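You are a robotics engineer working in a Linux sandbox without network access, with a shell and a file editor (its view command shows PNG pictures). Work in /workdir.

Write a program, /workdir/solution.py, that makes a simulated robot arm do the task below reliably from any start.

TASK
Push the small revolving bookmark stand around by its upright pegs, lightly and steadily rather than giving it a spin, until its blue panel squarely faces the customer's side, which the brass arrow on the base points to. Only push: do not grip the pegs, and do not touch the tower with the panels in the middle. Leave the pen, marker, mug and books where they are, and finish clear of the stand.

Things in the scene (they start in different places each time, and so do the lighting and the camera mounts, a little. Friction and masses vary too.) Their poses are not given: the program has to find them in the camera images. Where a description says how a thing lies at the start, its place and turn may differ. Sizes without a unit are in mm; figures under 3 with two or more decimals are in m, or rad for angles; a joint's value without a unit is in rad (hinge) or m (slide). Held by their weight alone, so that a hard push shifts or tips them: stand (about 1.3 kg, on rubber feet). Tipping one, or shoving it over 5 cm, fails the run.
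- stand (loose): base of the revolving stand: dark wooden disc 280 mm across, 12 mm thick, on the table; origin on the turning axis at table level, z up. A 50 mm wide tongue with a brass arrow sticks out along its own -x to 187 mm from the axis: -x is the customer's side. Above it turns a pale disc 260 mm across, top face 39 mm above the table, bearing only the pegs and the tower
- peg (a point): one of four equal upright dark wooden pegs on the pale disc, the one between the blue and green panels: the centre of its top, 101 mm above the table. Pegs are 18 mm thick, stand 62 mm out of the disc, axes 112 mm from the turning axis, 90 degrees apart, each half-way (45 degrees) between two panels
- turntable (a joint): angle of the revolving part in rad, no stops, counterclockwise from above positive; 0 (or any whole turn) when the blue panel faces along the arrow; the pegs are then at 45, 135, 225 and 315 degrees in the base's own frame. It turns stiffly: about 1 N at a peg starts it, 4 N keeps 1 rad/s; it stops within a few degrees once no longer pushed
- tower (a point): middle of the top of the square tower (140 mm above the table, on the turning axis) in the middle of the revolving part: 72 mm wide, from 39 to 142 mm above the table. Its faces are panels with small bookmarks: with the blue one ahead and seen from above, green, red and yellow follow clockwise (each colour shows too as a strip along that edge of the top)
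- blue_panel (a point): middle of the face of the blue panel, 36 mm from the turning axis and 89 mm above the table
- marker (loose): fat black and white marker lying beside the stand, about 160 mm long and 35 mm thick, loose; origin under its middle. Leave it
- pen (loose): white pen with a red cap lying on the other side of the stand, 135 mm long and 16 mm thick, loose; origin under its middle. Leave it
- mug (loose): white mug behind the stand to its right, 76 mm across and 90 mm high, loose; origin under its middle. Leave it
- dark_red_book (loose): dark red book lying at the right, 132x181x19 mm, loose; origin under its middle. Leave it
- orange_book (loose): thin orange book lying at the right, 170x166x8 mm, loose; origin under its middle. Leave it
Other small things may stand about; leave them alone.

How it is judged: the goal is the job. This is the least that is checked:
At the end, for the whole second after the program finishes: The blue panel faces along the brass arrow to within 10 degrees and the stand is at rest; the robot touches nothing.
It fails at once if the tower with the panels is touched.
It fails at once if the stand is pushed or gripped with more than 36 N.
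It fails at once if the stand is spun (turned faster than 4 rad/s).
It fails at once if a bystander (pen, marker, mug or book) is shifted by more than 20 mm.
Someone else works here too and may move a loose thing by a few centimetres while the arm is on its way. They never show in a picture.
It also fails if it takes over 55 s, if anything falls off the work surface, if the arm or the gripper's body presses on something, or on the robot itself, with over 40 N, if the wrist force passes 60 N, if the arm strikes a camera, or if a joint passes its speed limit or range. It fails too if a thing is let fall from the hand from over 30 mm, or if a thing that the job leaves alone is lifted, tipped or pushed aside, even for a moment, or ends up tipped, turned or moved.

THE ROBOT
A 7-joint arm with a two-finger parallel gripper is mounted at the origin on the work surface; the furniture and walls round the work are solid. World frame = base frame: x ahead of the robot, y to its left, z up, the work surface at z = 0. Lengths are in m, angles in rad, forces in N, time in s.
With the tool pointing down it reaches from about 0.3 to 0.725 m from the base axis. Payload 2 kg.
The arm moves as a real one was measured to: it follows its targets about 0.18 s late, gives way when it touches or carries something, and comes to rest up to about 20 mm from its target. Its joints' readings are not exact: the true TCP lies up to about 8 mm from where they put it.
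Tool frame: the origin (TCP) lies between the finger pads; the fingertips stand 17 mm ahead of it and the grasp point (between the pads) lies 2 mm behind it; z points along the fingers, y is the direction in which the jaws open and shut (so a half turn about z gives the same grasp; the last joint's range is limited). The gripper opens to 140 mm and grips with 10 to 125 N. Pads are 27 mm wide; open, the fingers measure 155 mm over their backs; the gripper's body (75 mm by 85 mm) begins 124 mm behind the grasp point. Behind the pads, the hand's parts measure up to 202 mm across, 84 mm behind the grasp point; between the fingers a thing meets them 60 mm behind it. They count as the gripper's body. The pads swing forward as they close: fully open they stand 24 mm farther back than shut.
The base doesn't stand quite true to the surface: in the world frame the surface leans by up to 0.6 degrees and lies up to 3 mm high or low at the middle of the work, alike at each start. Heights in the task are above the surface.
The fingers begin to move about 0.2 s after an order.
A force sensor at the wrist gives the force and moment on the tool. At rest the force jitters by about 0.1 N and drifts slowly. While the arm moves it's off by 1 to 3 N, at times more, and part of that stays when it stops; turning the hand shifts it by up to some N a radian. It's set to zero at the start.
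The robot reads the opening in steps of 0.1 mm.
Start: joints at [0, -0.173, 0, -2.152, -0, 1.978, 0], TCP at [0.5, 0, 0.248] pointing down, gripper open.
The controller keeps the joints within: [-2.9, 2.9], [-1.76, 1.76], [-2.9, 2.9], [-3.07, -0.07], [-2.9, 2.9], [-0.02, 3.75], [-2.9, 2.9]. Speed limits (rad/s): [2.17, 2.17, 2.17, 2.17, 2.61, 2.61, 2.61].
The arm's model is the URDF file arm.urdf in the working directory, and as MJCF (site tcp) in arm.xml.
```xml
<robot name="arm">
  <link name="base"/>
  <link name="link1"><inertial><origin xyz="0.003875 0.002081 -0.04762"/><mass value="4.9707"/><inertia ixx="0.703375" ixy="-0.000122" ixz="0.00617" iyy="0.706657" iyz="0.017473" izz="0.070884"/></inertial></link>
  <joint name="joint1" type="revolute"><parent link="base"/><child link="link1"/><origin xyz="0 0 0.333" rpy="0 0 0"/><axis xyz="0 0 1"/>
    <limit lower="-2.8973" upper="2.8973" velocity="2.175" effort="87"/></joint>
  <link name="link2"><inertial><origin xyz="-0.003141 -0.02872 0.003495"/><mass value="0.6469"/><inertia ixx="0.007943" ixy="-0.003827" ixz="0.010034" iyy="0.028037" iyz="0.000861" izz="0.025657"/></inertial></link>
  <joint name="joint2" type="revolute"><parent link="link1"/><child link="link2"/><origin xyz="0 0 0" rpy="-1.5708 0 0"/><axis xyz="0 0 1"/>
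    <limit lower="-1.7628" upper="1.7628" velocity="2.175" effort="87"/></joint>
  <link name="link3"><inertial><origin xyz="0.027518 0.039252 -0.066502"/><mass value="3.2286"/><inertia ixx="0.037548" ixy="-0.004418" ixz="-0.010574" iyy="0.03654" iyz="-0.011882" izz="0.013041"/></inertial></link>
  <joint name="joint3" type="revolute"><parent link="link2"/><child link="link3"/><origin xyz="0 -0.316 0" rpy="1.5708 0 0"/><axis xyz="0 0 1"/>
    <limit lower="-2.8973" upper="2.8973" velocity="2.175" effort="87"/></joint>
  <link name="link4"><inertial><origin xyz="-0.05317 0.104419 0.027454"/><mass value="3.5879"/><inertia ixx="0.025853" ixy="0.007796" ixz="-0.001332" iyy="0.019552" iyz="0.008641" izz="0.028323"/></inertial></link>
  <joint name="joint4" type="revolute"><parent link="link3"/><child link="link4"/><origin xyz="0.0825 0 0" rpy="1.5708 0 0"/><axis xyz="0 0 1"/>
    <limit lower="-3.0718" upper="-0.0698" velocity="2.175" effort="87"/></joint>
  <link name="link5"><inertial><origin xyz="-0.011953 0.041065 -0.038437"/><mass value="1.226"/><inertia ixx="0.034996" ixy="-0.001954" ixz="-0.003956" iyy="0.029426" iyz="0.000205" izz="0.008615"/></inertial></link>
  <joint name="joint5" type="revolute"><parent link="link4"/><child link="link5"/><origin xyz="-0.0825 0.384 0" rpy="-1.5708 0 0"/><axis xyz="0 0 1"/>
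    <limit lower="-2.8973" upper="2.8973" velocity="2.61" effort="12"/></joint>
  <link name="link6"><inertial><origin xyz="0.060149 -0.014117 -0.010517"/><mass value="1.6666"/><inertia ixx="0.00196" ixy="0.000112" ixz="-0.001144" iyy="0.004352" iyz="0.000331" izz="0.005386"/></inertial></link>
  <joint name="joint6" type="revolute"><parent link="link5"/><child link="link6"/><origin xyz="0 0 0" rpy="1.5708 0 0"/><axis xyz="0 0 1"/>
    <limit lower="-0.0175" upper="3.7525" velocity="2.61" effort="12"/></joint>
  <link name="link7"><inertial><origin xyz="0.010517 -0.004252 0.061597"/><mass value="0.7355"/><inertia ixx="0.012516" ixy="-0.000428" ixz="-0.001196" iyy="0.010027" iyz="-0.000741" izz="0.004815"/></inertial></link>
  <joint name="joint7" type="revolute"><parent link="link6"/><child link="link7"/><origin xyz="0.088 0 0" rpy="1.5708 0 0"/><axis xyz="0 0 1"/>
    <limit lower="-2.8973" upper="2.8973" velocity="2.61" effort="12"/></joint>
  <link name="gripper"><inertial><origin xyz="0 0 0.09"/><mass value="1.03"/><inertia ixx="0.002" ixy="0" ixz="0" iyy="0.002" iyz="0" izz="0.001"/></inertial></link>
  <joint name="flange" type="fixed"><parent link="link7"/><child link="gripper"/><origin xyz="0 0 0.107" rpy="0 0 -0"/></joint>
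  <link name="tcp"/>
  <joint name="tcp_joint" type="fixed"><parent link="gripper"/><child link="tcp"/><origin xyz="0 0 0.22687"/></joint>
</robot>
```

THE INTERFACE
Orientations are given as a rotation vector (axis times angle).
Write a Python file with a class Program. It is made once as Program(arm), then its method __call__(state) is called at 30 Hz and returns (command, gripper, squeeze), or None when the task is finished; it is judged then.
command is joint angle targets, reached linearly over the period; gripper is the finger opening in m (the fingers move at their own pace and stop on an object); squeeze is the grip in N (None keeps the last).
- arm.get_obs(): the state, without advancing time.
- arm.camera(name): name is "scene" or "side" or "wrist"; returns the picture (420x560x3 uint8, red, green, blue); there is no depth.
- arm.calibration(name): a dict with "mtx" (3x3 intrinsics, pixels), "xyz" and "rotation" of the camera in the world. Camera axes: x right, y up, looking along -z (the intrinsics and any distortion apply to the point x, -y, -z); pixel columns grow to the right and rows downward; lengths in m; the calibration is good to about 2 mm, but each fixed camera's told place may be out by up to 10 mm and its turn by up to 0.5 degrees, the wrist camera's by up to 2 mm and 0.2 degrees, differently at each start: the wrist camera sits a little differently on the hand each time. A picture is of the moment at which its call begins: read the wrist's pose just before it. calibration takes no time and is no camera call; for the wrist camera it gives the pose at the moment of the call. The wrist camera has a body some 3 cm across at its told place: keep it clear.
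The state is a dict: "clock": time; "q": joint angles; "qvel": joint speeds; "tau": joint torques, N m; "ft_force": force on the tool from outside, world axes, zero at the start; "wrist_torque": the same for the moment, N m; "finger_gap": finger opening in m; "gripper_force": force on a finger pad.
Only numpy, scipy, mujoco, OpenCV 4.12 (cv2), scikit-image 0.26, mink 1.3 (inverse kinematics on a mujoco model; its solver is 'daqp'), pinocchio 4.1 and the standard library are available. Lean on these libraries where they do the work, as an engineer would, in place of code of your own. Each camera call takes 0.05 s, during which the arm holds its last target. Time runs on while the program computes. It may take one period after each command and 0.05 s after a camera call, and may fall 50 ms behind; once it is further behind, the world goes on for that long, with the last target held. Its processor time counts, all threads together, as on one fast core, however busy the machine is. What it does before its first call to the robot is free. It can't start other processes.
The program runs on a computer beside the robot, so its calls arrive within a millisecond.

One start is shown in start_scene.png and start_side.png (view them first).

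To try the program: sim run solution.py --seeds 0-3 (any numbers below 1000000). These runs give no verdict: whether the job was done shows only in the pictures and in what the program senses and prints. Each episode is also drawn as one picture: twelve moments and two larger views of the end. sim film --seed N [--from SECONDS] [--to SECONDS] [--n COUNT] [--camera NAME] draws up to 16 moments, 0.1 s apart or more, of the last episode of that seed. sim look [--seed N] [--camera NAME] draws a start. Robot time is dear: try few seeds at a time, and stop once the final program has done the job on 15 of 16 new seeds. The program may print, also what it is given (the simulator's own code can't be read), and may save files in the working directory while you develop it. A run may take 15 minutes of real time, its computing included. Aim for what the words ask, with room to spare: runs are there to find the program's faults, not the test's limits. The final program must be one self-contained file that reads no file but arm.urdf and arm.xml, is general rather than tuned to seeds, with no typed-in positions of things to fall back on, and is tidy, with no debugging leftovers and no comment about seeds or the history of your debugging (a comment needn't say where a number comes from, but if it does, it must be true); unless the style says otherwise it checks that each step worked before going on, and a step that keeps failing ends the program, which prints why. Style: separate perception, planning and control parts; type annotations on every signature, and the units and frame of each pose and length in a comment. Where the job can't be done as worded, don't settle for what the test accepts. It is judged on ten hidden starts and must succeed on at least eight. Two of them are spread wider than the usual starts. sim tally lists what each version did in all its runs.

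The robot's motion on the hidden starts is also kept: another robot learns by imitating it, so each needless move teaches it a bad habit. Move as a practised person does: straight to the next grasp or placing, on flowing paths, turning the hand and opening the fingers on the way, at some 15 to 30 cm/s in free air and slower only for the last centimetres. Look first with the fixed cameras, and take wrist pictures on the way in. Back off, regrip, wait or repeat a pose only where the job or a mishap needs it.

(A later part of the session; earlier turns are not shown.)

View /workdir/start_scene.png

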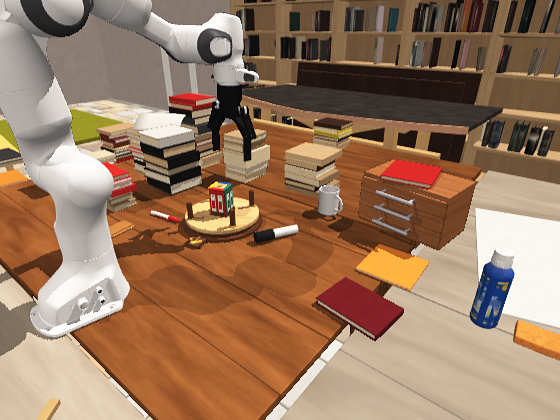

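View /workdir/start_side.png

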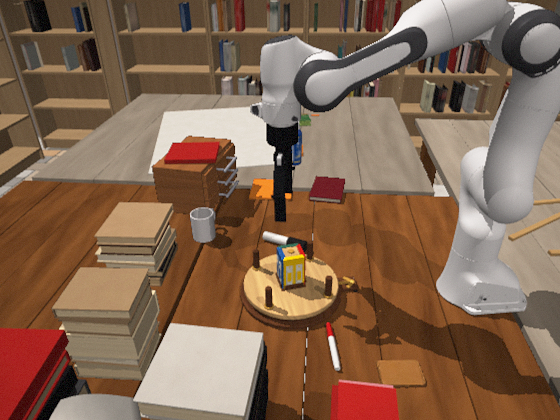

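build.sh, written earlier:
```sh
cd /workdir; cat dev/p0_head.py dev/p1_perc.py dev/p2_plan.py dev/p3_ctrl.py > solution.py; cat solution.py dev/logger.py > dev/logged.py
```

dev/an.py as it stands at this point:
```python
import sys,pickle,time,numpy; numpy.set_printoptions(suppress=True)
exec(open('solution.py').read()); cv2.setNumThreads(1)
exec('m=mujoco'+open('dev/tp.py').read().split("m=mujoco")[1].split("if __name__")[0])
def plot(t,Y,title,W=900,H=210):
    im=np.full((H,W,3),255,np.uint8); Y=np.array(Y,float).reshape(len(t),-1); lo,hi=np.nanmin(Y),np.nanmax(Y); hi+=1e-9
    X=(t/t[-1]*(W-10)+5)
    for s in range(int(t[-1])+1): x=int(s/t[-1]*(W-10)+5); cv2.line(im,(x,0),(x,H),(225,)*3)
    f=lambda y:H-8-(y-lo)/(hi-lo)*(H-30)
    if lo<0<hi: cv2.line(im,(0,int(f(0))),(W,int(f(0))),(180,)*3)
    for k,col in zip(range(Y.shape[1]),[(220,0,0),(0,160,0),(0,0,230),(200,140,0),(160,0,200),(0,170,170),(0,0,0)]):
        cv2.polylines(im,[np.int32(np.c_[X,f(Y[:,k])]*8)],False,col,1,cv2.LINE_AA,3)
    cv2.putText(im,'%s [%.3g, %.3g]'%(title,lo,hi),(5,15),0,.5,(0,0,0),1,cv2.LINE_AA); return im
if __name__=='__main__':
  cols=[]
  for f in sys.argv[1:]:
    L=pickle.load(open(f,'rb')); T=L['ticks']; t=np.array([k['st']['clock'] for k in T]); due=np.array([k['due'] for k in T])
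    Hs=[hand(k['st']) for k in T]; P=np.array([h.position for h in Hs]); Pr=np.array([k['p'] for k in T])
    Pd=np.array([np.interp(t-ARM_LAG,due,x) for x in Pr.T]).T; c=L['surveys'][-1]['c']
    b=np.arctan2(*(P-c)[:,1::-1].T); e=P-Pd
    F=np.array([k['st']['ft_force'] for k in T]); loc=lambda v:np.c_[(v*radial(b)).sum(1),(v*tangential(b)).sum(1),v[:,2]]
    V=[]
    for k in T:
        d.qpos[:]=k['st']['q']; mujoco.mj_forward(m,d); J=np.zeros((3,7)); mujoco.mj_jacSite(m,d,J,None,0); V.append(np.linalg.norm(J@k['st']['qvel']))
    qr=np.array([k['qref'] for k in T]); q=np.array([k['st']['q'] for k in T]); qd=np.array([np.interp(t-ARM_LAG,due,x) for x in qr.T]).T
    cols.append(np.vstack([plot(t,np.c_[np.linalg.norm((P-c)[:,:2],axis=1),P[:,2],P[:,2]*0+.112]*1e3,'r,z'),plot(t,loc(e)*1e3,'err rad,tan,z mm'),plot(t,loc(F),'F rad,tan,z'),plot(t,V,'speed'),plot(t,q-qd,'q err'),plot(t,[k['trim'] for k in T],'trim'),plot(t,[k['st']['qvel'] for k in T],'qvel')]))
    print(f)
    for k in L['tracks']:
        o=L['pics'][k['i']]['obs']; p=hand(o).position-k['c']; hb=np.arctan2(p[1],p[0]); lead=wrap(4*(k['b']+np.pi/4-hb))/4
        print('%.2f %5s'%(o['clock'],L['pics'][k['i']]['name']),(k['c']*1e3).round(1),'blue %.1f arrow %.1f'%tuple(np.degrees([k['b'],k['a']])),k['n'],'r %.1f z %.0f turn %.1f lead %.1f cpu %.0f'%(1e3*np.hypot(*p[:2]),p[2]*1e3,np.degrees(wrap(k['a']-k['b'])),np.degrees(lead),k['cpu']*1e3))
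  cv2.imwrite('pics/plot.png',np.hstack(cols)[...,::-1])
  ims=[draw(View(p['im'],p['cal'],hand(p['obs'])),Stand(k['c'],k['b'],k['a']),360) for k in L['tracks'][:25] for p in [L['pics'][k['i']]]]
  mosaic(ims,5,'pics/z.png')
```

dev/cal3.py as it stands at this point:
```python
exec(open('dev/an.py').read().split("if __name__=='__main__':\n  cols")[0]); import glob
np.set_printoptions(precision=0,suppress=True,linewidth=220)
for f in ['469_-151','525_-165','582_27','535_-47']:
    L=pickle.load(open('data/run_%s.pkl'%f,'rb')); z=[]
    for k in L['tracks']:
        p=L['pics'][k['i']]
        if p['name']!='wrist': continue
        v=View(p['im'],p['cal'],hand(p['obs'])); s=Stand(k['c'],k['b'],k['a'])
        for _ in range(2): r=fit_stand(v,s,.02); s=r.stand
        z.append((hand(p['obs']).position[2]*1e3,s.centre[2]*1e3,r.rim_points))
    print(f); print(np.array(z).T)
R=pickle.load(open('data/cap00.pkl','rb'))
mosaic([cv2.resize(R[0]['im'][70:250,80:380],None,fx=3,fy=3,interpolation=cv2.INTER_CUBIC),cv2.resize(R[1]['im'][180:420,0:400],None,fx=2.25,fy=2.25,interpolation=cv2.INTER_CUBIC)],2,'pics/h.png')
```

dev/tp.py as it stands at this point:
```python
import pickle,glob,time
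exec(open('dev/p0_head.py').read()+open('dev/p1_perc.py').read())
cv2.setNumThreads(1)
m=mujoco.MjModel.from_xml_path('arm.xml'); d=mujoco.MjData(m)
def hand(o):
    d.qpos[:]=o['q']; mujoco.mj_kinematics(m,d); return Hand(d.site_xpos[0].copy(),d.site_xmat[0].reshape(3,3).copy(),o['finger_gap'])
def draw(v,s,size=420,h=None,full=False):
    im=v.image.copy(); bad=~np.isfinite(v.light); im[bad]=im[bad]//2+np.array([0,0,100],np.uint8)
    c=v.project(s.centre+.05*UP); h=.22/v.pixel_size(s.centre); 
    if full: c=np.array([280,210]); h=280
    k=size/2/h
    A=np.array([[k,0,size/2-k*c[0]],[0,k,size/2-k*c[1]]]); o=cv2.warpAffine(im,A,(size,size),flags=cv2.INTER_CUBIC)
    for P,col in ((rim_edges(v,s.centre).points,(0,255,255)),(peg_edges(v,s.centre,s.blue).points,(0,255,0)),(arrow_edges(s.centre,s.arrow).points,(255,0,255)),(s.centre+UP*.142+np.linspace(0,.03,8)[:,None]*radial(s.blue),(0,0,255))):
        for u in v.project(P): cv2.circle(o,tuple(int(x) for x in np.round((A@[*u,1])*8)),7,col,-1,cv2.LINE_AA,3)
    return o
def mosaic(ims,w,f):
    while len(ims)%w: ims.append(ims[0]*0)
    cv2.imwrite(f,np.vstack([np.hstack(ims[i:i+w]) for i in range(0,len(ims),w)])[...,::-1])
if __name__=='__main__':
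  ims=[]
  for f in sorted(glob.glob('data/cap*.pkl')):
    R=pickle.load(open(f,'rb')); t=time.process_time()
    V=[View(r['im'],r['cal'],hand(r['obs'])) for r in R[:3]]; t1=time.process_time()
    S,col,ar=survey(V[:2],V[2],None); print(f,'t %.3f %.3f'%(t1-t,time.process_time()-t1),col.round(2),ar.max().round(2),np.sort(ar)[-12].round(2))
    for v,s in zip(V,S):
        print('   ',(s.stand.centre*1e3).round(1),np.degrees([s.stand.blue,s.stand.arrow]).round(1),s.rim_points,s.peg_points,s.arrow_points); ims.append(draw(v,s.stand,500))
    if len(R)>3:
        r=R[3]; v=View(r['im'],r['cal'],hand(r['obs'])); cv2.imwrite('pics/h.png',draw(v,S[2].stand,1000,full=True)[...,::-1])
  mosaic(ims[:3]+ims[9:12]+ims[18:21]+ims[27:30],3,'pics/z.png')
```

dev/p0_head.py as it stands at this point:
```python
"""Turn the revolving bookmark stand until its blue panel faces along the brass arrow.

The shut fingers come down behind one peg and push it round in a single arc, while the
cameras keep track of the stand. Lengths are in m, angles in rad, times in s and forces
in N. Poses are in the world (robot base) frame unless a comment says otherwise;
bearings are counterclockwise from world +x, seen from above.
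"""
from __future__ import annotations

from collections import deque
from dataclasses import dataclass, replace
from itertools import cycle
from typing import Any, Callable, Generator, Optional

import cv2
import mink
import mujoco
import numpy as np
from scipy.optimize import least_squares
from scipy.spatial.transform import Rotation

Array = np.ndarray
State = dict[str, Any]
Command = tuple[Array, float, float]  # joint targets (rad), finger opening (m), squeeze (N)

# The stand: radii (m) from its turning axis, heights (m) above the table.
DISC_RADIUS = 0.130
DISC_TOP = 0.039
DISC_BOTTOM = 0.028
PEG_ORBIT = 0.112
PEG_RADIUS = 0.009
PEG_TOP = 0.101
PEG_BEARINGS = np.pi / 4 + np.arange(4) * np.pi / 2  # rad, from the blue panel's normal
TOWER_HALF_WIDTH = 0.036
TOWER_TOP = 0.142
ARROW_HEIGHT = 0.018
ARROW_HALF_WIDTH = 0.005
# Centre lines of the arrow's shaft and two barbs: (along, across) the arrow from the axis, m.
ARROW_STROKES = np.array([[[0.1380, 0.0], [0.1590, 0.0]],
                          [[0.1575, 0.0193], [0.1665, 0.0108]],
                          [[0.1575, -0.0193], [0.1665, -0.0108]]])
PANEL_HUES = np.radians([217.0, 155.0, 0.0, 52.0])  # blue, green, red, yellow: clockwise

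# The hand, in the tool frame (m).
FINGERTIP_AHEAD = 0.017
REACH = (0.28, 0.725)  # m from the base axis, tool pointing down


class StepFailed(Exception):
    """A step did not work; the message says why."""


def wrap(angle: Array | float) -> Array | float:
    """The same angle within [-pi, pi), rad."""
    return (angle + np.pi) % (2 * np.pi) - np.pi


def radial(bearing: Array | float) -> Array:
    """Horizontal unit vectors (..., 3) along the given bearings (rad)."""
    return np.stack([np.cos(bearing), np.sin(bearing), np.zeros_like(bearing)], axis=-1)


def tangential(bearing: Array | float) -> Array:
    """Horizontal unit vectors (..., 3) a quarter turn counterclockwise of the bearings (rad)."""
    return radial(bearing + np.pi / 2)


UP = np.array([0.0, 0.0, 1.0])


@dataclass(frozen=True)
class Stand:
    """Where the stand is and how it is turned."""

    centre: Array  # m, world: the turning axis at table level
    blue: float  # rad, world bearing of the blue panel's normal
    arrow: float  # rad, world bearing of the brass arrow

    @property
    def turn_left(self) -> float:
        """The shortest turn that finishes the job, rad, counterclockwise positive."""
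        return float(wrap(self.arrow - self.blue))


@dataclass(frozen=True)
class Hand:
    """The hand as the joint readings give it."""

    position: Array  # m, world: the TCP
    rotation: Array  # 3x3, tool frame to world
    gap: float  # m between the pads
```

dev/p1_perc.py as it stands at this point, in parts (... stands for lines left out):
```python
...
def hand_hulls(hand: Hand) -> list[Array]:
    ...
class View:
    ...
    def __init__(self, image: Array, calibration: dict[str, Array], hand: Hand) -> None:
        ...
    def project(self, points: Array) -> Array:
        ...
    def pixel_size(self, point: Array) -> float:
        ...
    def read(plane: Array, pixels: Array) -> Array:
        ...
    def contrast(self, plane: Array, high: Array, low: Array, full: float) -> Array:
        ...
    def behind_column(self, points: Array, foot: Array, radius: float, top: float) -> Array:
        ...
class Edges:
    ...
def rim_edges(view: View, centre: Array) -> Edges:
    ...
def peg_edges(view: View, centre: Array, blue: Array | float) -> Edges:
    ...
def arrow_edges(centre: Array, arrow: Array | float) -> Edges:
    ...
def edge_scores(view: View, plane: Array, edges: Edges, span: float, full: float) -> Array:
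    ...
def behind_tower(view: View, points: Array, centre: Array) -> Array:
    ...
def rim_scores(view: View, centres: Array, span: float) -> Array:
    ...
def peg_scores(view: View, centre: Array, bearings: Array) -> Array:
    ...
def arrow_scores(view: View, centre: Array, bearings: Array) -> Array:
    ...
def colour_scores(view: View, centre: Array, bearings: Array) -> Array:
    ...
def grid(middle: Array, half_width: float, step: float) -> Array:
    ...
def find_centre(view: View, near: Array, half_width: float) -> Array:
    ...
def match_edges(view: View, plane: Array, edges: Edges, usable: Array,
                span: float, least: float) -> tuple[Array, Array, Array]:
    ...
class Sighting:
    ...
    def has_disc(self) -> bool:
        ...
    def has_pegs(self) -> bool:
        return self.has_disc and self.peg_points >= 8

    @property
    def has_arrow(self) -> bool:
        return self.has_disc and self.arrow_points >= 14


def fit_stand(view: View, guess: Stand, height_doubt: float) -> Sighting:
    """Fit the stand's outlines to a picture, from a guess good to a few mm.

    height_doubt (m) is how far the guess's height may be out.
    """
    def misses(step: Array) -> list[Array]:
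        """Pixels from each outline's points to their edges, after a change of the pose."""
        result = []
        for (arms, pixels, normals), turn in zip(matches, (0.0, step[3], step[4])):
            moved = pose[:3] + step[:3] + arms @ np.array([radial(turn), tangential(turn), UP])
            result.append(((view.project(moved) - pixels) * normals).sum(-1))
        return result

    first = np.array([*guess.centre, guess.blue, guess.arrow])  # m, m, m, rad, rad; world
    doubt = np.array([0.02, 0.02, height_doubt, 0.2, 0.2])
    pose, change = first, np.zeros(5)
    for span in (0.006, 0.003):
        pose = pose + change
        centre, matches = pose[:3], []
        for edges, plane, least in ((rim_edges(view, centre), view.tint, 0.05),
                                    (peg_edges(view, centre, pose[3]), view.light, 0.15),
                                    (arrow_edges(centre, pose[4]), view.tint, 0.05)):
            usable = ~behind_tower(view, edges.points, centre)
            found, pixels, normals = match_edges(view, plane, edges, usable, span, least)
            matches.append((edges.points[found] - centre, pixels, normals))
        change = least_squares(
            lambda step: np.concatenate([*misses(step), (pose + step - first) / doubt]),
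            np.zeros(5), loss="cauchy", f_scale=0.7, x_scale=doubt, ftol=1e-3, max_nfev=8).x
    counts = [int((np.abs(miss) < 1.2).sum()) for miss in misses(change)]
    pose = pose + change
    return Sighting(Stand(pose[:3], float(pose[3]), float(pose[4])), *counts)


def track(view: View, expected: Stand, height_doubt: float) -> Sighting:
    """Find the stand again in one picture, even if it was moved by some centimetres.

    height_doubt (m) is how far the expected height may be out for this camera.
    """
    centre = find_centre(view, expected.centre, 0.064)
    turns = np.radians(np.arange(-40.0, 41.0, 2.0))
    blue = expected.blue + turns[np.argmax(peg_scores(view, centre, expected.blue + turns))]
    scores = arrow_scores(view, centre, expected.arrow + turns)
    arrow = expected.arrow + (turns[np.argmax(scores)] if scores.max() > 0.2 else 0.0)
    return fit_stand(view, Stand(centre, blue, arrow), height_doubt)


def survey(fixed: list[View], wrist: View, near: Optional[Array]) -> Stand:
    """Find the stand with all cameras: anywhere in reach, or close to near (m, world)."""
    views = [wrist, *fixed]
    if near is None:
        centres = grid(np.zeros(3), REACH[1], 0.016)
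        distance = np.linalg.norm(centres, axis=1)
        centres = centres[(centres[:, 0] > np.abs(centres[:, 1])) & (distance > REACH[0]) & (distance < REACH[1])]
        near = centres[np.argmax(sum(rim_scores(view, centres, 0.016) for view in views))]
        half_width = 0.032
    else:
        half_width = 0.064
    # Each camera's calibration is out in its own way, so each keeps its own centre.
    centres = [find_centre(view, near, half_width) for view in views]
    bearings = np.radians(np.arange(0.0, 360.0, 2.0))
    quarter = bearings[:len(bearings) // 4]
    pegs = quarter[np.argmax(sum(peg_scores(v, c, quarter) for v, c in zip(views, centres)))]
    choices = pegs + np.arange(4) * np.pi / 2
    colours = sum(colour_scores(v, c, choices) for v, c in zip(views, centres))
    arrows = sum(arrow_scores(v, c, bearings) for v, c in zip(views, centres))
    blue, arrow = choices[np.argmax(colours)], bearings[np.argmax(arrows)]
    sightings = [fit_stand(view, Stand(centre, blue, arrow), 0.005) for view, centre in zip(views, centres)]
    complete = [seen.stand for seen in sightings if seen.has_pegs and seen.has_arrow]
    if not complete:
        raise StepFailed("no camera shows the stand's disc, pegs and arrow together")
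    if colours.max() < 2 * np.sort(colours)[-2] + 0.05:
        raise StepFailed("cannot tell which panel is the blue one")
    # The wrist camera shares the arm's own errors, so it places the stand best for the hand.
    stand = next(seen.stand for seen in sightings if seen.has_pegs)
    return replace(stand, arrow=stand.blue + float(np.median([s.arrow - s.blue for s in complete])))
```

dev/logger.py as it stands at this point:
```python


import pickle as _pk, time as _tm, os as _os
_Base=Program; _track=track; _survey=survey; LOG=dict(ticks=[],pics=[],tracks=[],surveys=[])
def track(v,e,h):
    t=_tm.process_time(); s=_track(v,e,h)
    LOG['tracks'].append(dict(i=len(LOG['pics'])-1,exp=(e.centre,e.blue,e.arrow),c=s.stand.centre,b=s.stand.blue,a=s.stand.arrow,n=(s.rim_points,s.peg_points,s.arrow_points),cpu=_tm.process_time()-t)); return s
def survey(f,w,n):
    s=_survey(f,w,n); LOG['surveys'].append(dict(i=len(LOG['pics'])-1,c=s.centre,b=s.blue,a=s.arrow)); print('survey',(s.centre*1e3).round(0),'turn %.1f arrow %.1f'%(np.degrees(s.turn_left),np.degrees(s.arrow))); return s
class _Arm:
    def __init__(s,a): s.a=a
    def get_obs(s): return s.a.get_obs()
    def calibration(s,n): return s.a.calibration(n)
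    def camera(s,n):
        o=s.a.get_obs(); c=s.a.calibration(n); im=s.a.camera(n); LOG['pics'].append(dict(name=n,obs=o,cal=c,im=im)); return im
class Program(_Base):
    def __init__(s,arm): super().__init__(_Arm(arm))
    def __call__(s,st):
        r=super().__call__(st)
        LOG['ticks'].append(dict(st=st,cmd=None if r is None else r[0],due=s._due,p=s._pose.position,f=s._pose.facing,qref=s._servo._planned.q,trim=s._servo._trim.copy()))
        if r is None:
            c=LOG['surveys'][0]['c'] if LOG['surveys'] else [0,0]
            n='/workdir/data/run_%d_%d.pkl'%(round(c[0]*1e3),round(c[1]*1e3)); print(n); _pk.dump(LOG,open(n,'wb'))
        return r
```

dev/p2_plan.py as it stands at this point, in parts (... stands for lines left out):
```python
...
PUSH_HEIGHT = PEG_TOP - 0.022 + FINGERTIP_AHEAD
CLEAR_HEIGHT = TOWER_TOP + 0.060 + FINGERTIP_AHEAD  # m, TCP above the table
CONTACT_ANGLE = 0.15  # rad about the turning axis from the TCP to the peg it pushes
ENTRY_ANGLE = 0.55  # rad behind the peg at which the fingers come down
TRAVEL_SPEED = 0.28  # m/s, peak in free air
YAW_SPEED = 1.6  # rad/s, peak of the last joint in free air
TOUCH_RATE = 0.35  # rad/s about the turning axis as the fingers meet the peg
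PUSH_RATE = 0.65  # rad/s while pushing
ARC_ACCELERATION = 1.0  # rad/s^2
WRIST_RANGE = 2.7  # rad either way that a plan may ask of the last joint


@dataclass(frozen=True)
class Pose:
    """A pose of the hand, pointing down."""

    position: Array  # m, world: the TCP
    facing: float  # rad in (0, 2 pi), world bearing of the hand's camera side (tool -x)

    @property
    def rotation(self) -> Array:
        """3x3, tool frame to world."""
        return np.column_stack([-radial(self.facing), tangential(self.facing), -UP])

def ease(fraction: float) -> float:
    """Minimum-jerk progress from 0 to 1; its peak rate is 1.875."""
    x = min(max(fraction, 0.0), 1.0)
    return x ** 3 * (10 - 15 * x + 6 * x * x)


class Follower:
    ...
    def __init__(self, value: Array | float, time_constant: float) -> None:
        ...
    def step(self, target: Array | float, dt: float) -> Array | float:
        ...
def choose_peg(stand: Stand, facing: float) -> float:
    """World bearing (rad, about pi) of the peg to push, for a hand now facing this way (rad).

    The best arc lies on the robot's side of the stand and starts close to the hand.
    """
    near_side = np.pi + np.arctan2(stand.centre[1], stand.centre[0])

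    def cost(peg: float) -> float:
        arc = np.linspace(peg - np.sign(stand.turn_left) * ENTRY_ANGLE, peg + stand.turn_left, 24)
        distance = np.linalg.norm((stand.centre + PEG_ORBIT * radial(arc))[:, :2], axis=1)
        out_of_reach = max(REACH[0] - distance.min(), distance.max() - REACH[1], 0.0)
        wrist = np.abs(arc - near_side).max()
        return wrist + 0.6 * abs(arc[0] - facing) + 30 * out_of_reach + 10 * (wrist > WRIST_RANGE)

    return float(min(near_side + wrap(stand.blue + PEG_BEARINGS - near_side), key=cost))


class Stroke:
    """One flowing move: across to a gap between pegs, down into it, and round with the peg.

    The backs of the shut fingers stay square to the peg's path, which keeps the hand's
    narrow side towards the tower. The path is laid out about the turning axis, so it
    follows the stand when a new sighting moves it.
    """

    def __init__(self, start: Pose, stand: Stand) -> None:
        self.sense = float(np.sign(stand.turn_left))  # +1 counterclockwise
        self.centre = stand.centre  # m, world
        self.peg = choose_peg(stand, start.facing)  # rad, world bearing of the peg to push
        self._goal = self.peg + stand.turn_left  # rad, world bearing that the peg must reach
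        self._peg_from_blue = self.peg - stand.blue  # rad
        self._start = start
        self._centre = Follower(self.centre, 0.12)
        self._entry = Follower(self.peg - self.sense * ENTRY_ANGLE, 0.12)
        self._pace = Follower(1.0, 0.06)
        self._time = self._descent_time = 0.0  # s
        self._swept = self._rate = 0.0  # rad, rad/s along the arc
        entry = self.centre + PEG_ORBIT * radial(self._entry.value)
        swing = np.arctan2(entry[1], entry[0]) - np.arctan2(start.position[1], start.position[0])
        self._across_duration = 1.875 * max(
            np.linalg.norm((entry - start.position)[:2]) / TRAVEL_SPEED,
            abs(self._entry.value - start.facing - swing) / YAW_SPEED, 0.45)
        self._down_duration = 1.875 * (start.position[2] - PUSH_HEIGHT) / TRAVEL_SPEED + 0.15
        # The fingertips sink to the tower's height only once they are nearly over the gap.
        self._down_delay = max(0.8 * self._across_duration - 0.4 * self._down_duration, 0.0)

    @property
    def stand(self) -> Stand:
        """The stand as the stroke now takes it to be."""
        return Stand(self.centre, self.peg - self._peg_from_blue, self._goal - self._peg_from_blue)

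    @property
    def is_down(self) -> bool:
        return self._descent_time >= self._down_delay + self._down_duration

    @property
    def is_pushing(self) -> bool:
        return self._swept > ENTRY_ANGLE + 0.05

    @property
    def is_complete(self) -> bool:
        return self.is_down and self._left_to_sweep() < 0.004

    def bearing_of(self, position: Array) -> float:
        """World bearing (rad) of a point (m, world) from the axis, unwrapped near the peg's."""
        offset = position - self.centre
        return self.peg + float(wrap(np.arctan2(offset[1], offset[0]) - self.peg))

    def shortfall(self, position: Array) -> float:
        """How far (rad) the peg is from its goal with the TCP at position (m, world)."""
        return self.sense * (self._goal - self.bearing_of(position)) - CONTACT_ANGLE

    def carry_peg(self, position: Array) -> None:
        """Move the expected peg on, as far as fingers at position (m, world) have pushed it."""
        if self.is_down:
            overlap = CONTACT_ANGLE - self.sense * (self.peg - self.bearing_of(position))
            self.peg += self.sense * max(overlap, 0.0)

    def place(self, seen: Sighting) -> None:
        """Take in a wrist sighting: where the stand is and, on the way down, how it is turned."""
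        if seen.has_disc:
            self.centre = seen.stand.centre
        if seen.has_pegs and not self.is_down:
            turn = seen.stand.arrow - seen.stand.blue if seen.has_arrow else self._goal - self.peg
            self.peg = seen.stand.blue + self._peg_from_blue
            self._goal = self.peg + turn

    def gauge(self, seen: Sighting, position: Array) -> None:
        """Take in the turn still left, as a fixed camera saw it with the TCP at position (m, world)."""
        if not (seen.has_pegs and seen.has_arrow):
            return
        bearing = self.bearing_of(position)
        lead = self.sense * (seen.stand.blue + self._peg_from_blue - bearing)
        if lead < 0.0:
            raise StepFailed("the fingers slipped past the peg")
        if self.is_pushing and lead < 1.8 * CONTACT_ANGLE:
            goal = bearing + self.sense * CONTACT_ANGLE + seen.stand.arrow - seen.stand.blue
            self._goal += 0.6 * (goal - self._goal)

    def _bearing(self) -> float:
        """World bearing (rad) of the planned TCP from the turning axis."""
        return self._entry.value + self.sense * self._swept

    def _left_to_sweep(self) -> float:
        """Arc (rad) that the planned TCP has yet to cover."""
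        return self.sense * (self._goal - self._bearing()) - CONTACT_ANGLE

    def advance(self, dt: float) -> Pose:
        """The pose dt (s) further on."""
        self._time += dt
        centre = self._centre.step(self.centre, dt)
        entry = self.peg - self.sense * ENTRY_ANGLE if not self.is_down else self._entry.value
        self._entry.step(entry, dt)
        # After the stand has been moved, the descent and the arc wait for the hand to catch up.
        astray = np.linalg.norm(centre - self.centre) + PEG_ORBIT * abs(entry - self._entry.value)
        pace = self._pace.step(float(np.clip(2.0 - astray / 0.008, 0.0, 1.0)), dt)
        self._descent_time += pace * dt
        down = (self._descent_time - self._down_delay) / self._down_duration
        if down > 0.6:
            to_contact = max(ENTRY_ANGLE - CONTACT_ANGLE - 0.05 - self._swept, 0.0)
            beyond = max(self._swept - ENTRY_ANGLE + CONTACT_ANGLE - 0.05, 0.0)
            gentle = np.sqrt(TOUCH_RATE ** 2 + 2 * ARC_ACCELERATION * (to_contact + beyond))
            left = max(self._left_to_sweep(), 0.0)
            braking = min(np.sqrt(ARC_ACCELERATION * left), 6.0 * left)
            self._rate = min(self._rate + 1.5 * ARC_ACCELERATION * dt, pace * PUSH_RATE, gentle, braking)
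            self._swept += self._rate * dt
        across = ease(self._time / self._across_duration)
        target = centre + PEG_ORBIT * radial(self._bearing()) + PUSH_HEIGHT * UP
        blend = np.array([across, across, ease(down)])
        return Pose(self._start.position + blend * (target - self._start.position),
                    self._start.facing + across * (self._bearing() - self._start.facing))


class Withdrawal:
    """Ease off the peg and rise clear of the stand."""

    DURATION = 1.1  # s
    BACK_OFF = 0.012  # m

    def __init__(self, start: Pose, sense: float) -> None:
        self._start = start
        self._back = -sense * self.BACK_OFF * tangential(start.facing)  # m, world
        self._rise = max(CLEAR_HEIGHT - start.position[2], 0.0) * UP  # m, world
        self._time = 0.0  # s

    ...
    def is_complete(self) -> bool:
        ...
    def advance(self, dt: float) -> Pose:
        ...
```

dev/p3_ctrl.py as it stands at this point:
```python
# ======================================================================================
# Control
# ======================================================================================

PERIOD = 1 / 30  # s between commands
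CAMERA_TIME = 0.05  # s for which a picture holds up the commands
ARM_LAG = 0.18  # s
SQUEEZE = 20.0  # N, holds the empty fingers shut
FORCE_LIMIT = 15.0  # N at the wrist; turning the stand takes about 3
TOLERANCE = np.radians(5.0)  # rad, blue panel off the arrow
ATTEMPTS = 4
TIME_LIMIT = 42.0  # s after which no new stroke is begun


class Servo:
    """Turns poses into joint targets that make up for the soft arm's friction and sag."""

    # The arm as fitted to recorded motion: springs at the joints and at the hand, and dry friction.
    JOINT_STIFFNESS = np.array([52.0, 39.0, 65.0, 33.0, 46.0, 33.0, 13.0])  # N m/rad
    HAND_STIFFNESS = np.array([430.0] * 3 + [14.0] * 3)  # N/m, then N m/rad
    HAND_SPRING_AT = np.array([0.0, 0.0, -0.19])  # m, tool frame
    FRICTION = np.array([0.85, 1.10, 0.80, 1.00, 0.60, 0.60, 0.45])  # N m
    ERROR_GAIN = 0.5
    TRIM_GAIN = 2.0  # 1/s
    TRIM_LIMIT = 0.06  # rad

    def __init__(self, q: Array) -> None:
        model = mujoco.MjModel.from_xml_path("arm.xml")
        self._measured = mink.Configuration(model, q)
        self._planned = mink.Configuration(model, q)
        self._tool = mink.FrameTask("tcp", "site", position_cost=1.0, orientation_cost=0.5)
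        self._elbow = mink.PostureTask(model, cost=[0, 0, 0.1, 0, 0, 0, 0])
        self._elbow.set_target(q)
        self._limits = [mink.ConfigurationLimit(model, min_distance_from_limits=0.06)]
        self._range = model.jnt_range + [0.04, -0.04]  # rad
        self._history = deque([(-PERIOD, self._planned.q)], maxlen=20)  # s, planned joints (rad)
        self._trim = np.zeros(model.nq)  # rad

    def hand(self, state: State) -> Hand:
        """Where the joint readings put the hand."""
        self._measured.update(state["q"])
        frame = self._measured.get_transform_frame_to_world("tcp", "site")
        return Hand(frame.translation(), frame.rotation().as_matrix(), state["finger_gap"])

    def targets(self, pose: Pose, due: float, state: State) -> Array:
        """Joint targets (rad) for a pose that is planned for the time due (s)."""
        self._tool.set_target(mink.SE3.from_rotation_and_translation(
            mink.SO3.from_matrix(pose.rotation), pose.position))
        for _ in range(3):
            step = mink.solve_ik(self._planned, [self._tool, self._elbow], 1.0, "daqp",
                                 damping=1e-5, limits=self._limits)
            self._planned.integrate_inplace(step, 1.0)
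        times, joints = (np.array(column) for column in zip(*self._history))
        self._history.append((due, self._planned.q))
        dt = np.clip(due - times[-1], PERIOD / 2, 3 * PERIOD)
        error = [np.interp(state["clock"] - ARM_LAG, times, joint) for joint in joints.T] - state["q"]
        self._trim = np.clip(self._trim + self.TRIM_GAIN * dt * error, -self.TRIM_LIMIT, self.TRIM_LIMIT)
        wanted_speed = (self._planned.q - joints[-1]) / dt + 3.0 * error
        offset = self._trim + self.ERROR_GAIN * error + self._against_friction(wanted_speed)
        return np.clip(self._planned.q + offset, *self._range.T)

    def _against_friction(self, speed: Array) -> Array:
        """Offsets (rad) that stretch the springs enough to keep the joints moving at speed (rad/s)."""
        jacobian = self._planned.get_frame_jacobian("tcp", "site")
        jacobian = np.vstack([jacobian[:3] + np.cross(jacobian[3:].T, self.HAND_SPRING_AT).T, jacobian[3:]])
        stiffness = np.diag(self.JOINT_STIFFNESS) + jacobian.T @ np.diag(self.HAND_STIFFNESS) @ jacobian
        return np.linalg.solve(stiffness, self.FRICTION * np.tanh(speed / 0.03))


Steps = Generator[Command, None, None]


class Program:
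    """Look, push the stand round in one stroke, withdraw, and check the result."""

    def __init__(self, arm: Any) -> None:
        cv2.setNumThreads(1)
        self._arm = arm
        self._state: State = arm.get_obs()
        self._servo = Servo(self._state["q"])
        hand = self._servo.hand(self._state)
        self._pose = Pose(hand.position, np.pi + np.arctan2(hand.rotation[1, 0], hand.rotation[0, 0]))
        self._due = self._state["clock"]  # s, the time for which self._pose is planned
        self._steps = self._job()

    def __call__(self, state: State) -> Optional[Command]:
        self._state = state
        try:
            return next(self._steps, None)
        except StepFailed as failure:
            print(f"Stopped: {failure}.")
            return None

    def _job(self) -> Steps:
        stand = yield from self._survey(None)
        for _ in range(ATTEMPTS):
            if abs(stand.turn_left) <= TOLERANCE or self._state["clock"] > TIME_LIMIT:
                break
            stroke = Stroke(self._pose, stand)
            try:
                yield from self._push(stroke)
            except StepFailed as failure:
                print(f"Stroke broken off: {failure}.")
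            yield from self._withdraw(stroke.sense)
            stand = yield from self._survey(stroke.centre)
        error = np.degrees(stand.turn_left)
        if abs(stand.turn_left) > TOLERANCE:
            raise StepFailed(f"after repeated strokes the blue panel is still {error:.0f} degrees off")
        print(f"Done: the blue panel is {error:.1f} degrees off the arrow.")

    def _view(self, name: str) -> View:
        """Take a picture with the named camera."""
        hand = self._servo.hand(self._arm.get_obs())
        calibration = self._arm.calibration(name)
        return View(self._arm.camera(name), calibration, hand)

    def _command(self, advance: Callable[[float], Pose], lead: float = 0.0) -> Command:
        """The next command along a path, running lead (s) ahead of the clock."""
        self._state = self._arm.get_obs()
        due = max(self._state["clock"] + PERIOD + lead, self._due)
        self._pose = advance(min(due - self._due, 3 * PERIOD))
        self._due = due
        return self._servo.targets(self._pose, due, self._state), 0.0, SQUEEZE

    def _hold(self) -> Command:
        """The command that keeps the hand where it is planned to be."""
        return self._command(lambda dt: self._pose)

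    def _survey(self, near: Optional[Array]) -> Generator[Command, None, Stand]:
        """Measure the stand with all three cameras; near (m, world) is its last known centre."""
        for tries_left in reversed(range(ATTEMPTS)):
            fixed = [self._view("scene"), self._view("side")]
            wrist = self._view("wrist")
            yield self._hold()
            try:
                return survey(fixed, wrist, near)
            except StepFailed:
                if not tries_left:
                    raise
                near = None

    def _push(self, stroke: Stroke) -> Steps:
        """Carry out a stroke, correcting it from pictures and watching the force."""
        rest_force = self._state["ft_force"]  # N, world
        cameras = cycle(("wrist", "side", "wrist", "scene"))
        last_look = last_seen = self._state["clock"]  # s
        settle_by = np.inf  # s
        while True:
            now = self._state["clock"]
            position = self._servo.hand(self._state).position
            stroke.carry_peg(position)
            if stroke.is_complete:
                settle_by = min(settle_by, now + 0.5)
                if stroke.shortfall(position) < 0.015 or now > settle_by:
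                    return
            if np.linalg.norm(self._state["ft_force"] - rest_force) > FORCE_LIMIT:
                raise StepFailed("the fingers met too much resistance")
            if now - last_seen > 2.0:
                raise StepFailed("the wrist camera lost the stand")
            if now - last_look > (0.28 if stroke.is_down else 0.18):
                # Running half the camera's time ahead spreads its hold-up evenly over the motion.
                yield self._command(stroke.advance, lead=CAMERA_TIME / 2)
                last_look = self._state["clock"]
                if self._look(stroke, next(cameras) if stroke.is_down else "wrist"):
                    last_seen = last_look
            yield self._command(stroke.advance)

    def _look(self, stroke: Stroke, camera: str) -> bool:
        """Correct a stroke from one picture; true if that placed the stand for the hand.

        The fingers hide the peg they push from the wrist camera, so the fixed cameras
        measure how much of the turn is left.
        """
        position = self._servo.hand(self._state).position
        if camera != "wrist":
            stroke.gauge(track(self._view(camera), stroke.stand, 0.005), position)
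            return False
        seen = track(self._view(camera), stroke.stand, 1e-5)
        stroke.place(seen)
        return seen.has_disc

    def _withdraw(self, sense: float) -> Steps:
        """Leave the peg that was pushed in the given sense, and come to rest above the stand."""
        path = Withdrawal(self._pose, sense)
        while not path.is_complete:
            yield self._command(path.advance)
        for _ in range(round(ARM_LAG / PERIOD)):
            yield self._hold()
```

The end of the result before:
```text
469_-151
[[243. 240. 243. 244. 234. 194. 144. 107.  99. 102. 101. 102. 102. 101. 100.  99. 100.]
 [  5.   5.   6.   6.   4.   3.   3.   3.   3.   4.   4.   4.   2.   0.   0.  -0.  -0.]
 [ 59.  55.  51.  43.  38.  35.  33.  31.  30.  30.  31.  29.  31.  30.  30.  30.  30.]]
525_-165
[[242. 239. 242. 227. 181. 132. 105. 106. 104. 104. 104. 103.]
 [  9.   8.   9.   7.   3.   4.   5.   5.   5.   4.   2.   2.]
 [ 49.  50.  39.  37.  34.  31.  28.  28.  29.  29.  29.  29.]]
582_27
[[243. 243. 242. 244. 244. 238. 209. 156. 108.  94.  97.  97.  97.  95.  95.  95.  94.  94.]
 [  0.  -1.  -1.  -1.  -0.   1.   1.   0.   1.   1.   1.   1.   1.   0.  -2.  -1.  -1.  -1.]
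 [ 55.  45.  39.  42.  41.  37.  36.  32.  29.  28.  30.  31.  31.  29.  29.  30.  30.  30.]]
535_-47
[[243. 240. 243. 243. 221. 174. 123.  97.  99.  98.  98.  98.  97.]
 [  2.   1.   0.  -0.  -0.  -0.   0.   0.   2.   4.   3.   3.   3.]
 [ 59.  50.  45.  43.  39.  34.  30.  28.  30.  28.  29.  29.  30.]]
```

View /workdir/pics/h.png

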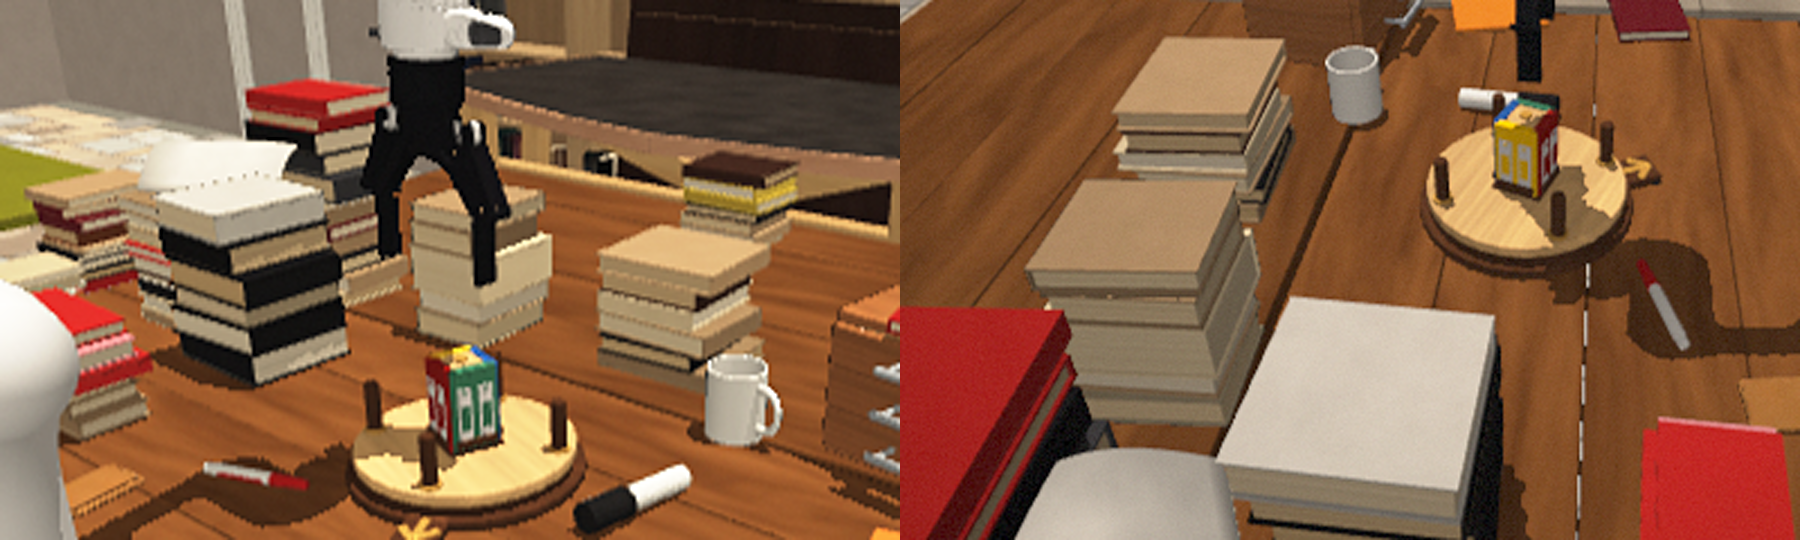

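```bash
cd /workdir; cat > dev/tri.py <<'E'
exec(open('dev/an.py').read().split("if __name__=='__main__':\n  cols")[0])
R=pickle.load(open('data/cap00.pkl','rb')); V=[View(r['im'],r['cal'],hand(r['obs'])) for r in R[:2]]
for n,a,b in [('white -x-y',(222,213),(1494,315)),('white +x-y',(322,196),(1290,297)),('tan -x-y',(697,270),(1285,38)),('tan2 +x-y',(545,192),(1082,180))]:
    ua=np.array(a)/3+[80,70]; ub=(np.array(b)-[900,0])/2.25+[0,180]
    r=least_squares(lambda P:np.r_[V[0].project(P)-ua,V[1].project(P)-ub],[.6,.2,.2]); print(n,r.x.round(3),r.fun.round(1))
E
python dev/tri.py
```

```text
white -x-y [0.5   0.407 0.235] [-2.5  1.9 -1.2 -0.9]
white +x-y [0.67 0.4  0.23] [ 0.2 -0.2  0.1  0.1]
tan -x-y [ 0.836 -0.113  0.177] [-0.1  0.2 -0.1 -0.2]
tan2 +x-y [0.942 0.229 0.2  ] [-0.5  0.7 -0.2 -0.4]
```

```bash
cd /workdir; cat > dev/ed.py <<'E'
def sub(f,*pairs):
    s=open(f).read()
    for a,b in pairs:
        assert s.count(a)==1,(f,a); s=s.replace(a,b)
    open(f,'w').write(s)
def between(f,a,b,new):
    s=open(f).read(); i=s.index(a); j=s.index(b,i); open(f,'w').write(s[:i]+new+s[j:])
E
python - <<'E'
exec(open('dev/ed.py').read())
sub('dev/p0_head.py',("\n\nUP = np.array([0.0, 0.0, 1.0])\n",'''

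def bearing_of(vector: Array) -> float:
    """Bearing (rad) of a world vector."""
    return float(np.arctan2(vector[1], vector[0]))
'''),("# The stand: radii","UP = np.array([0.0, 0.0, 1.0])\n\n# The stand: radii"),
("# The hand, in the tool frame (m).\nFINGERTIP_AHEAD = 0.017\n","FINGERTIP_AHEAD = 0.017  # m along tool z from the TCP, fingers shut\n"))
sub('dev/p1_perc.py',('def fit_stand(view: View, guess: Stand, height_doubt: float) -> Sighting:\n    """Fit the stand\'s outlines to a picture, from a guess good to a few mm.\n\n    height_doubt (m) is how far the guess\'s height may be out.\n    """',
 'def fit_stand(view: View, guess: Stand) -> Sighting:\n    """Fit the stand\'s outlines to a picture, from a guess good to a few mm."""'),
 ("doubt = np.array([0.02, 0.02, height_doubt, 0.2, 0.2])","doubt = np.array([0.02, 0.02, 0.004, 0.2, 0.2])  # how far the guess may be out"),
 ('def track(view: View, expected: Stand, height_doubt: float) -> Sighting:\n    """Find the stand again in one picture, even if it was moved by some centimetres.\n\n    height_doubt (m) is how far the expected height may be out for this camera.\n    """',
  'def track(view: View, expected: Stand) -> Sighting:\n    """Find the stand again in one picture, even if it was moved by some centimetres."""'),
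 ("Stand(centre, blue, arrow), height_doubt)","Stand(centre, blue, arrow))"),("Stand(centre, blue, arrow), 0.005)","Stand(centre, blue, arrow))"))
sub('dev/logger.py',("def track(v,e,h):","def track(v,e):"),("_track(v,e,h)","_track(v,e)"))
sub('dev/p2_plan.py',("# rad in (0, 2 pi), world bearing","# rad, about pi: world bearing"),("np.pi + np.arctan2(stand.centre[1], stand.centre[0])","np.pi + bearing_of(stand.centre)"),
 ("WRIST_RANGE = 2.7  # rad either way that a plan may ask of the last joint\n","WRIST_RANGE = 2.7  # rad either way that a plan may ask of the last joint\nMAX_SHIFT = 0.020  # m that the stand may seem to move with the fingers between its pegs\n"))
between('dev/p2_plan.py',"class Stroke:","class Withdrawal:",'''class Stroke:
    """One flowing move: across to a gap between pegs, down into it, and round with the peg.

    The backs of the shut fingers stay square to the peg's path, which keeps the hand's
    narrow side towards the tower. The path is laid out about the turning axis, so it
    follows the stand when a new sighting moves it.
    """

    def __init__(self, start: Pose, stand: Stand) -> None:
        self.sense = float(np.sign(stand.turn_left))  # +1 counterclockwise
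        self._centre = self._entered_at = stand.centre  # m, world: now, and as the fingers came down
        self._peg = choose_peg(stand, start.facing)  # rad, world bearing of the peg to push
        self._goal = self._peg + stand.turn_left  # rad, world bearing that the peg must reach
        self._peg_from_blue = self._peg - stand.blue  # rad
        self._in_sight = True
        self._start = start
        self._pivot = Follower(self._centre, 0.12)  # m, world: centre of the planned arc
        self._entry = Follower(self._peg - self.sense * ENTRY_ANGLE, 0.12)  # rad, where it begins
        self._pace = Follower(1.0, 0.06)
        self._time = self._descent_time = 0.0  # s
        self._swept = self._rate = 0.0  # rad, rad/s along the arc

        entry = self._centre + PEG_ORBIT * radial(self._entry.value)
        twist = Pose(entry, self._entry.value).twist - start.twist
        self._down_duration = EASE_PEAK * (start.position[2] - PUSH_HEIGHT) / TRAVEL_SPEED + 0.15
        # The fingertips sink to the tower's height only once they are nearly over the gap,
        # and the hand has finished turning when they are down.
        self._across_duration = max(
            EASE_PEAK * np.linalg.norm((entry - start.position)[:2]) / TRAVEL_SPEED,
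            (EASE_PEAK * abs(twist) / YAW_SPEED - 0.6 * self._down_duration) / 0.8, 0.85)
        self._down_at = 0.8 * self._across_duration + 0.6 * self._down_duration  # s

    @property
    def stand(self) -> Stand:
        """The stand as the stroke now takes it to be."""
        return Stand(self._centre, self._peg - self._peg_from_blue, self._goal - self._peg_from_blue)

    @property
    def is_down(self) -> bool:
        return self._descent_time >= self._down_at

    @property
    def is_complete(self) -> bool:
        return self.is_down and self._left_to_sweep() < 0.004

    def carry_peg(self, position: Array) -> None:
        """Move the expected peg on, as far as the TCP at position (m, world) has pushed it."""
        if self.is_down:
            overlap = CONTACT_ANGLE - self.sense * (self._peg - self._bearing_at(position))
            self._peg += self.sense * max(overlap, 0.0)

    def place(self, seen: Sighting) -> None:
        """Take in a wrist sighting: where the stand is and, on the way down, how it is turned."""
        self._in_sight = seen.has_disc
        if not seen.has_disc:
            return
        if self.is_down:
            self._centre = np.append(seen.stand.centre[:2], self._centre[2])
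            if np.linalg.norm(self._centre - self._entered_at) > MAX_SHIFT:
                raise StepFailed("the stand shifted")
            return
        self._centre = self._entered_at = seen.stand.centre
        if seen.has_pegs:
            turn = seen.stand.arrow - seen.stand.blue if seen.has_arrow else self._goal - self._peg
            self._peg = seen.stand.blue + self._peg_from_blue
            self._goal = self._peg + turn

    def gauge(self, seen: Sighting, position: Array) -> None:
        """Take in the turn still left, as a fixed camera saw it with the TCP at position (m, world)."""
        if not (seen.has_pegs and seen.has_arrow):
            return
        bearing = self._bearing_at(position)
        lead = self.sense * (seen.stand.blue + self._peg_from_blue - bearing)
        if lead < -0.5 * CONTACT_ANGLE:
            raise StepFailed("the fingers slipped past the peg")
        if self._swept > ENTRY_ANGLE + 0.05 and lead < 2 * CONTACT_ANGLE:
            goal = bearing + self.sense * CONTACT_ANGLE + seen.stand.arrow - seen.stand.blue
            self._goal += 0.6 * (goal - self._goal)

    def advance(self, dt: float) -> Pose:
        """The pose dt (s) further on."""
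        self._time += dt
        entry = self._entry.value if self.is_down else self._peg - self.sense * ENTRY_ANGLE
        astray = (np.linalg.norm(self._pivot.step(self._centre, dt) - self._centre)
                  + PEG_ORBIT * abs(self._entry.step(entry, dt) - entry))  # m
        # While the stand is out of sight, or has just been moved, the descent and the arc wait.
        pace = self._pace.step(self._in_sight * float(np.clip(2.0 - astray / 0.010, 0.0, 1.0)), dt)
        self._descent_time += pace * dt
        down = 1.0 + (self._descent_time - self._down_at) / self._down_duration
        if down > 0.6:
            self._sweep(pace, dt)
        on_arc = Pose(self._pivot.value + PEG_ORBIT * radial(self._bearing()) + PUSH_HEIGHT * UP,
                      self._bearing())
        across = ease(self._time / self._across_duration)
        start = self._start
        position = start.position + np.array([across, across, ease(down)]) * (on_arc.position - start.position)
        twist = start.twist + ease(self._time / self._down_at) * (on_arc.twist - start.twist)
        return Pose(position, bearing_of(position) + twist)

    def _sweep(self, pace: float, dt: float) -> None:
        """Go on along the arc for dt (s): gently as the fingers meet the peg, and at the end."""
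        from_contact = max(abs(self._swept - ENTRY_ANGLE + CONTACT_ANGLE) - 0.05, 0.0)
        gentle = np.sqrt(TOUCH_RATE ** 2 + 2 * ARC_ACCELERATION * from_contact)
        left = max(self._left_to_sweep(), 0.0)
        braking = min(np.sqrt(ARC_ACCELERATION * left), 8.0 * left)
        self._rate = min(self._rate + 1.5 * ARC_ACCELERATION * dt, pace * PUSH_RATE, gentle, braking)
        self._swept += self._rate * dt

    def _bearing(self) -> float:
        """World bearing (rad) of the planned TCP from the turning axis."""
        return self._entry.value + self.sense * self._swept

    def _bearing_at(self, position: Array) -> float:
        """World bearing (rad) of a point (m, world) from the axis, unwrapped near the peg's."""
        return self._peg + float(wrap(bearing_of(position - self._centre) - self._peg))

    def _left_to_sweep(self) -> float:
        """Arc (rad) that the planned TCP has yet to cover."""
        return self.sense * (self._goal - self._bearing()) - CONTACT_ANGLE


''')
sub('dev/p2_plan.py',('''-UP])

''','''-UP])

    @property
    def twist(self) -> float:
        """Facing (rad) relative to the arm's own plane, which is what the last joint sets."""
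        return self.facing - bearing_of(self.position)

'''),('from 0 to 1; its peak rate is 1.875."""','from 0 to 1."""'),("MAX_SHIFT = 0.020","EASE_PEAK = 1.875  # peak speed of a minimum-jerk move over its mean speed\nMAX_SHIFT = 0.020"))
sub('dev/p3_ctrl.py',("FORCE_LIMIT = 15.0","FORCE_LIMIT = 18.0"),
 ("    # The arm as fitted to recorded motion: springs at the joints and at the hand, and dry friction.\n","    # A model of the arm, after a fit to recorded motion: springs at the joints and at the\n    # hand, dry friction, and the torque it takes to stop it sagging.\n"),
 ("    ERROR_GAIN","    SAG_TORQUE = np.array([0.0, -1.9, 0.0, 1.4, 0.0, 0.0, 0.0])  # N m\n    ERROR_GAIN"),
 ("self._against_friction(wanted_speed)","self._preload(wanted_speed)"),("def _against_friction","def _preload"),
 ("self.FRICTION * np.tanh(speed / 0.03))","self.SAG_TORQUE + self.FRICTION * np.tanh(speed / 0.03))"),
 ("np.pi + np.arctan2(hand.rotation[1, 0], hand.rotation[0, 0])","np.pi + bearing_of(hand.rotation[:, 0])"),
 ("self._survey(stroke.centre)","self._survey(stroke.stand.centre)"),
 ("""        settle_by = np.inf  # s
        while True:
            now = self._state["clock"]
            position = self._servo.hand(self._state).position
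            stroke.carry_peg(position)
            if stroke.is_complete:
                settle_by = min(settle_by, now + 0.5)
                if stroke.shortfall(position) < 0.015 or now > settle_by:
                    return
""","""        while not stroke.is_complete:
            now = self._state["clock"]
            stroke.carry_peg(self._servo.hand(self._state).position)
            if stroke.is_down and self._state["finger_gap"] > 0.005:
                raise StepFailed("the fingers are not shut")
"""),("stroke.stand, 0.005)","stroke.stand)"),("stroke.stand, 1e-5)","stroke.stand)"),
 ("""        for _ in range(round(ARM_LAG / PERIOD)):
            yield self._hold()
""",""),
 ("""            if now - last_seen > 2.0:
                raise StepFailed("the wrist camera lost the stand")
""","""            if now - last_seen > 2.0:
                raise StepFailed("the wrist camera lost the stand")
            if now > deadline:
                raise StepFailed("it took too long")
"""),
 ('''        last_look = last_seen = self._state["clock"]  # s
''','''        last_look = last_seen = self._state["clock"]  # s
        deadline = last_look + STROKE_TIME  # s
'''),
 ("TIME_LIMIT = 42.0  # s after which no new stroke is begun","STROKE_TIME = 14.0  # s that one stroke may take\nLAST_START = 38.0  # s after which no new stroke is begun"),("> TIME_LIMIT","> LAST_START"))
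E
cat > dev/nudge.py <<'E'


# emulate someone moving the stand: until T0 every camera is told a displaced pose
_CASES=iter([]); import fcntl as _fc
with open('/workdir/dev/case.txt','r+') as _f:
    _fc.flock(_f,_fc.LOCK_EX); _k=int(_f.read()); _f.seek(0); _f.write(str(_k+1))
_T0,_D,_A=[(0.7,(.04,-.03),15),(1.25,(-.035,.02),-10),(1.5,(.0,.04),0),(1.0,(.03,.03),-20),(2.1,(.02,-.02),0)][_k%5]; print('case',_T0,_D,_A)
def _cal(s,n):
    c=dict(s.a.calibration(n))
    if s.a.get_obs()['clock']<_T0:
        R=Rotation.from_euler('z',_A,degrees=True); o=np.array([.53,-.04,0])
        c['xyz']=o+R.apply(c['xyz']-o)+[*_D,0]; c['rotation']=(R*Rotation.from_rotvec(c['rotation'])).as_rotvec()
    return c
_Arm.calibration=_cal
_hh=hand_hulls
def hand_hulls(h):
    if _P._arm.get_obs()['clock']<_T0+.05:
        R=Rotation.from_euler('z',_A,degrees=True); o=np.array([.53,-.04,0]); return [o+R.apply(x-o)+[*_D,0] for x in _hh(h)]
    return _hh(h)
_P0=Program
class Program(_P0):
    def __init__(s,a):
        global _P; _P=s; super().__init__(a)
E
echo 'cat dev/logged.py dev/nudge.py > dev/nudged.py' >> dev/build.sh; sh dev/build.sh; echo 0 > dev/case.txt; sim run dev/nudged.py --seeds 6-10
```

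```text
seed 6: ran (7.22 s, 0.17 s of it while the program computed)
  peaks (forces smoothed over 0.04 s; joint_speed as a share of its limit): {'wrist_N': 3.7, 'joint_speed': 0.56}
  printed:
    case 1.5 (0.0, 0.04) 0
    survey [592. -48.   4.] turn 60.7 arrow 174.6
    survey [587. -87.   5.] turn 1.2 arrow 175.1
    Done: the blue panel is 1.2 degrees off the arrow.
    /workdir/data/run_592_-48.pkl
seed 7: ran (9.42 s, 0.07 s of it while the program computed)
  peaks (forces smoothed over 0.04 s; joint_speed as a share of its limit): {'wrist_N': 4.04, 'joint_speed': 0.38}
  printed:
    case 0.7 (0.04, -0.03) 15
    survey [561. -99.   3.] turn -131.0 arrow 181.1
    survey [513. -64.   2.] turn 0.0 arrow 166.0
    Done: the blue panel is 0.0 degrees off the arrow.
    /workdir/data/run_561_-99.pkl
seed 8: ran (8.6 s, 0.08 s of it while the program computed)
  peaks (forces smoothed over 0.04 s; joint_speed as a share of its limit): {'wrist_N': 4.09, 'joint_speed': 0.62}
  printed:
    case 1.0 (0.03, 0.03) -20
    survey [647.  64.   2.] turn 89.3 arrow 178.5
    survey [587.  61.   2.] turn 0.5 arrow 199.0
    Done: the blue panel is 0.5 degrees off the arrow.
    /workdir/data/run_647_64.pkl
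seed 9: ran (9.1 s)
  peaks (forces smoothed over 0.04 s; joint_speed as a share of its limit): {'wrist_N': 3.97, 'joint_speed': 0.33}
  printed:
    case 1.25 (-0.035, 0.02) -10
    survey [572.  56.   1.] turn 127.4 arrow 188.0
    survey [593.  44.  -0.] turn 1.8 arrow 198.7
    Done: the blue panel is 1.8 degrees off the arrow.
    /workdir/data/run_572_56.pkl
seed 10: ran (13.4 s)
  peaks (forces smoothed over 0.04 s; joint_speed as a share of its limit): {'wrist_N': 4.04, 'joint_speed': 0.68}
  printed:
    case 2.1 (0.02, -0.02) 0
    survey [ 527. -154.    5.] turn 177.0 arrow 161.7
    Stroke broken off: the stand shifted.
    survey [ 501. -132.    1.] turn 177.0 arrow 161.9
    survey [ 498. -131.   -2.] turn 0.3 arrow 162.0
    Done: the blue panel is 0.3 degrees off the arrow.
    /workdir/data/run_527_-154.pkl
seed 6 drawn, picture: /workdir/pics/film_23_6.png
seed 7 drawn, picture: /workdir/pics/film_23_7.png
seed 8 drawn, picture: /workdir/pics/film_23_8.png
seed 9 drawn, picture: /workdir/pics/film_23_9.png
seed 10 drawn, picture: /workdir/pics/film_23_10.png
5 run
```

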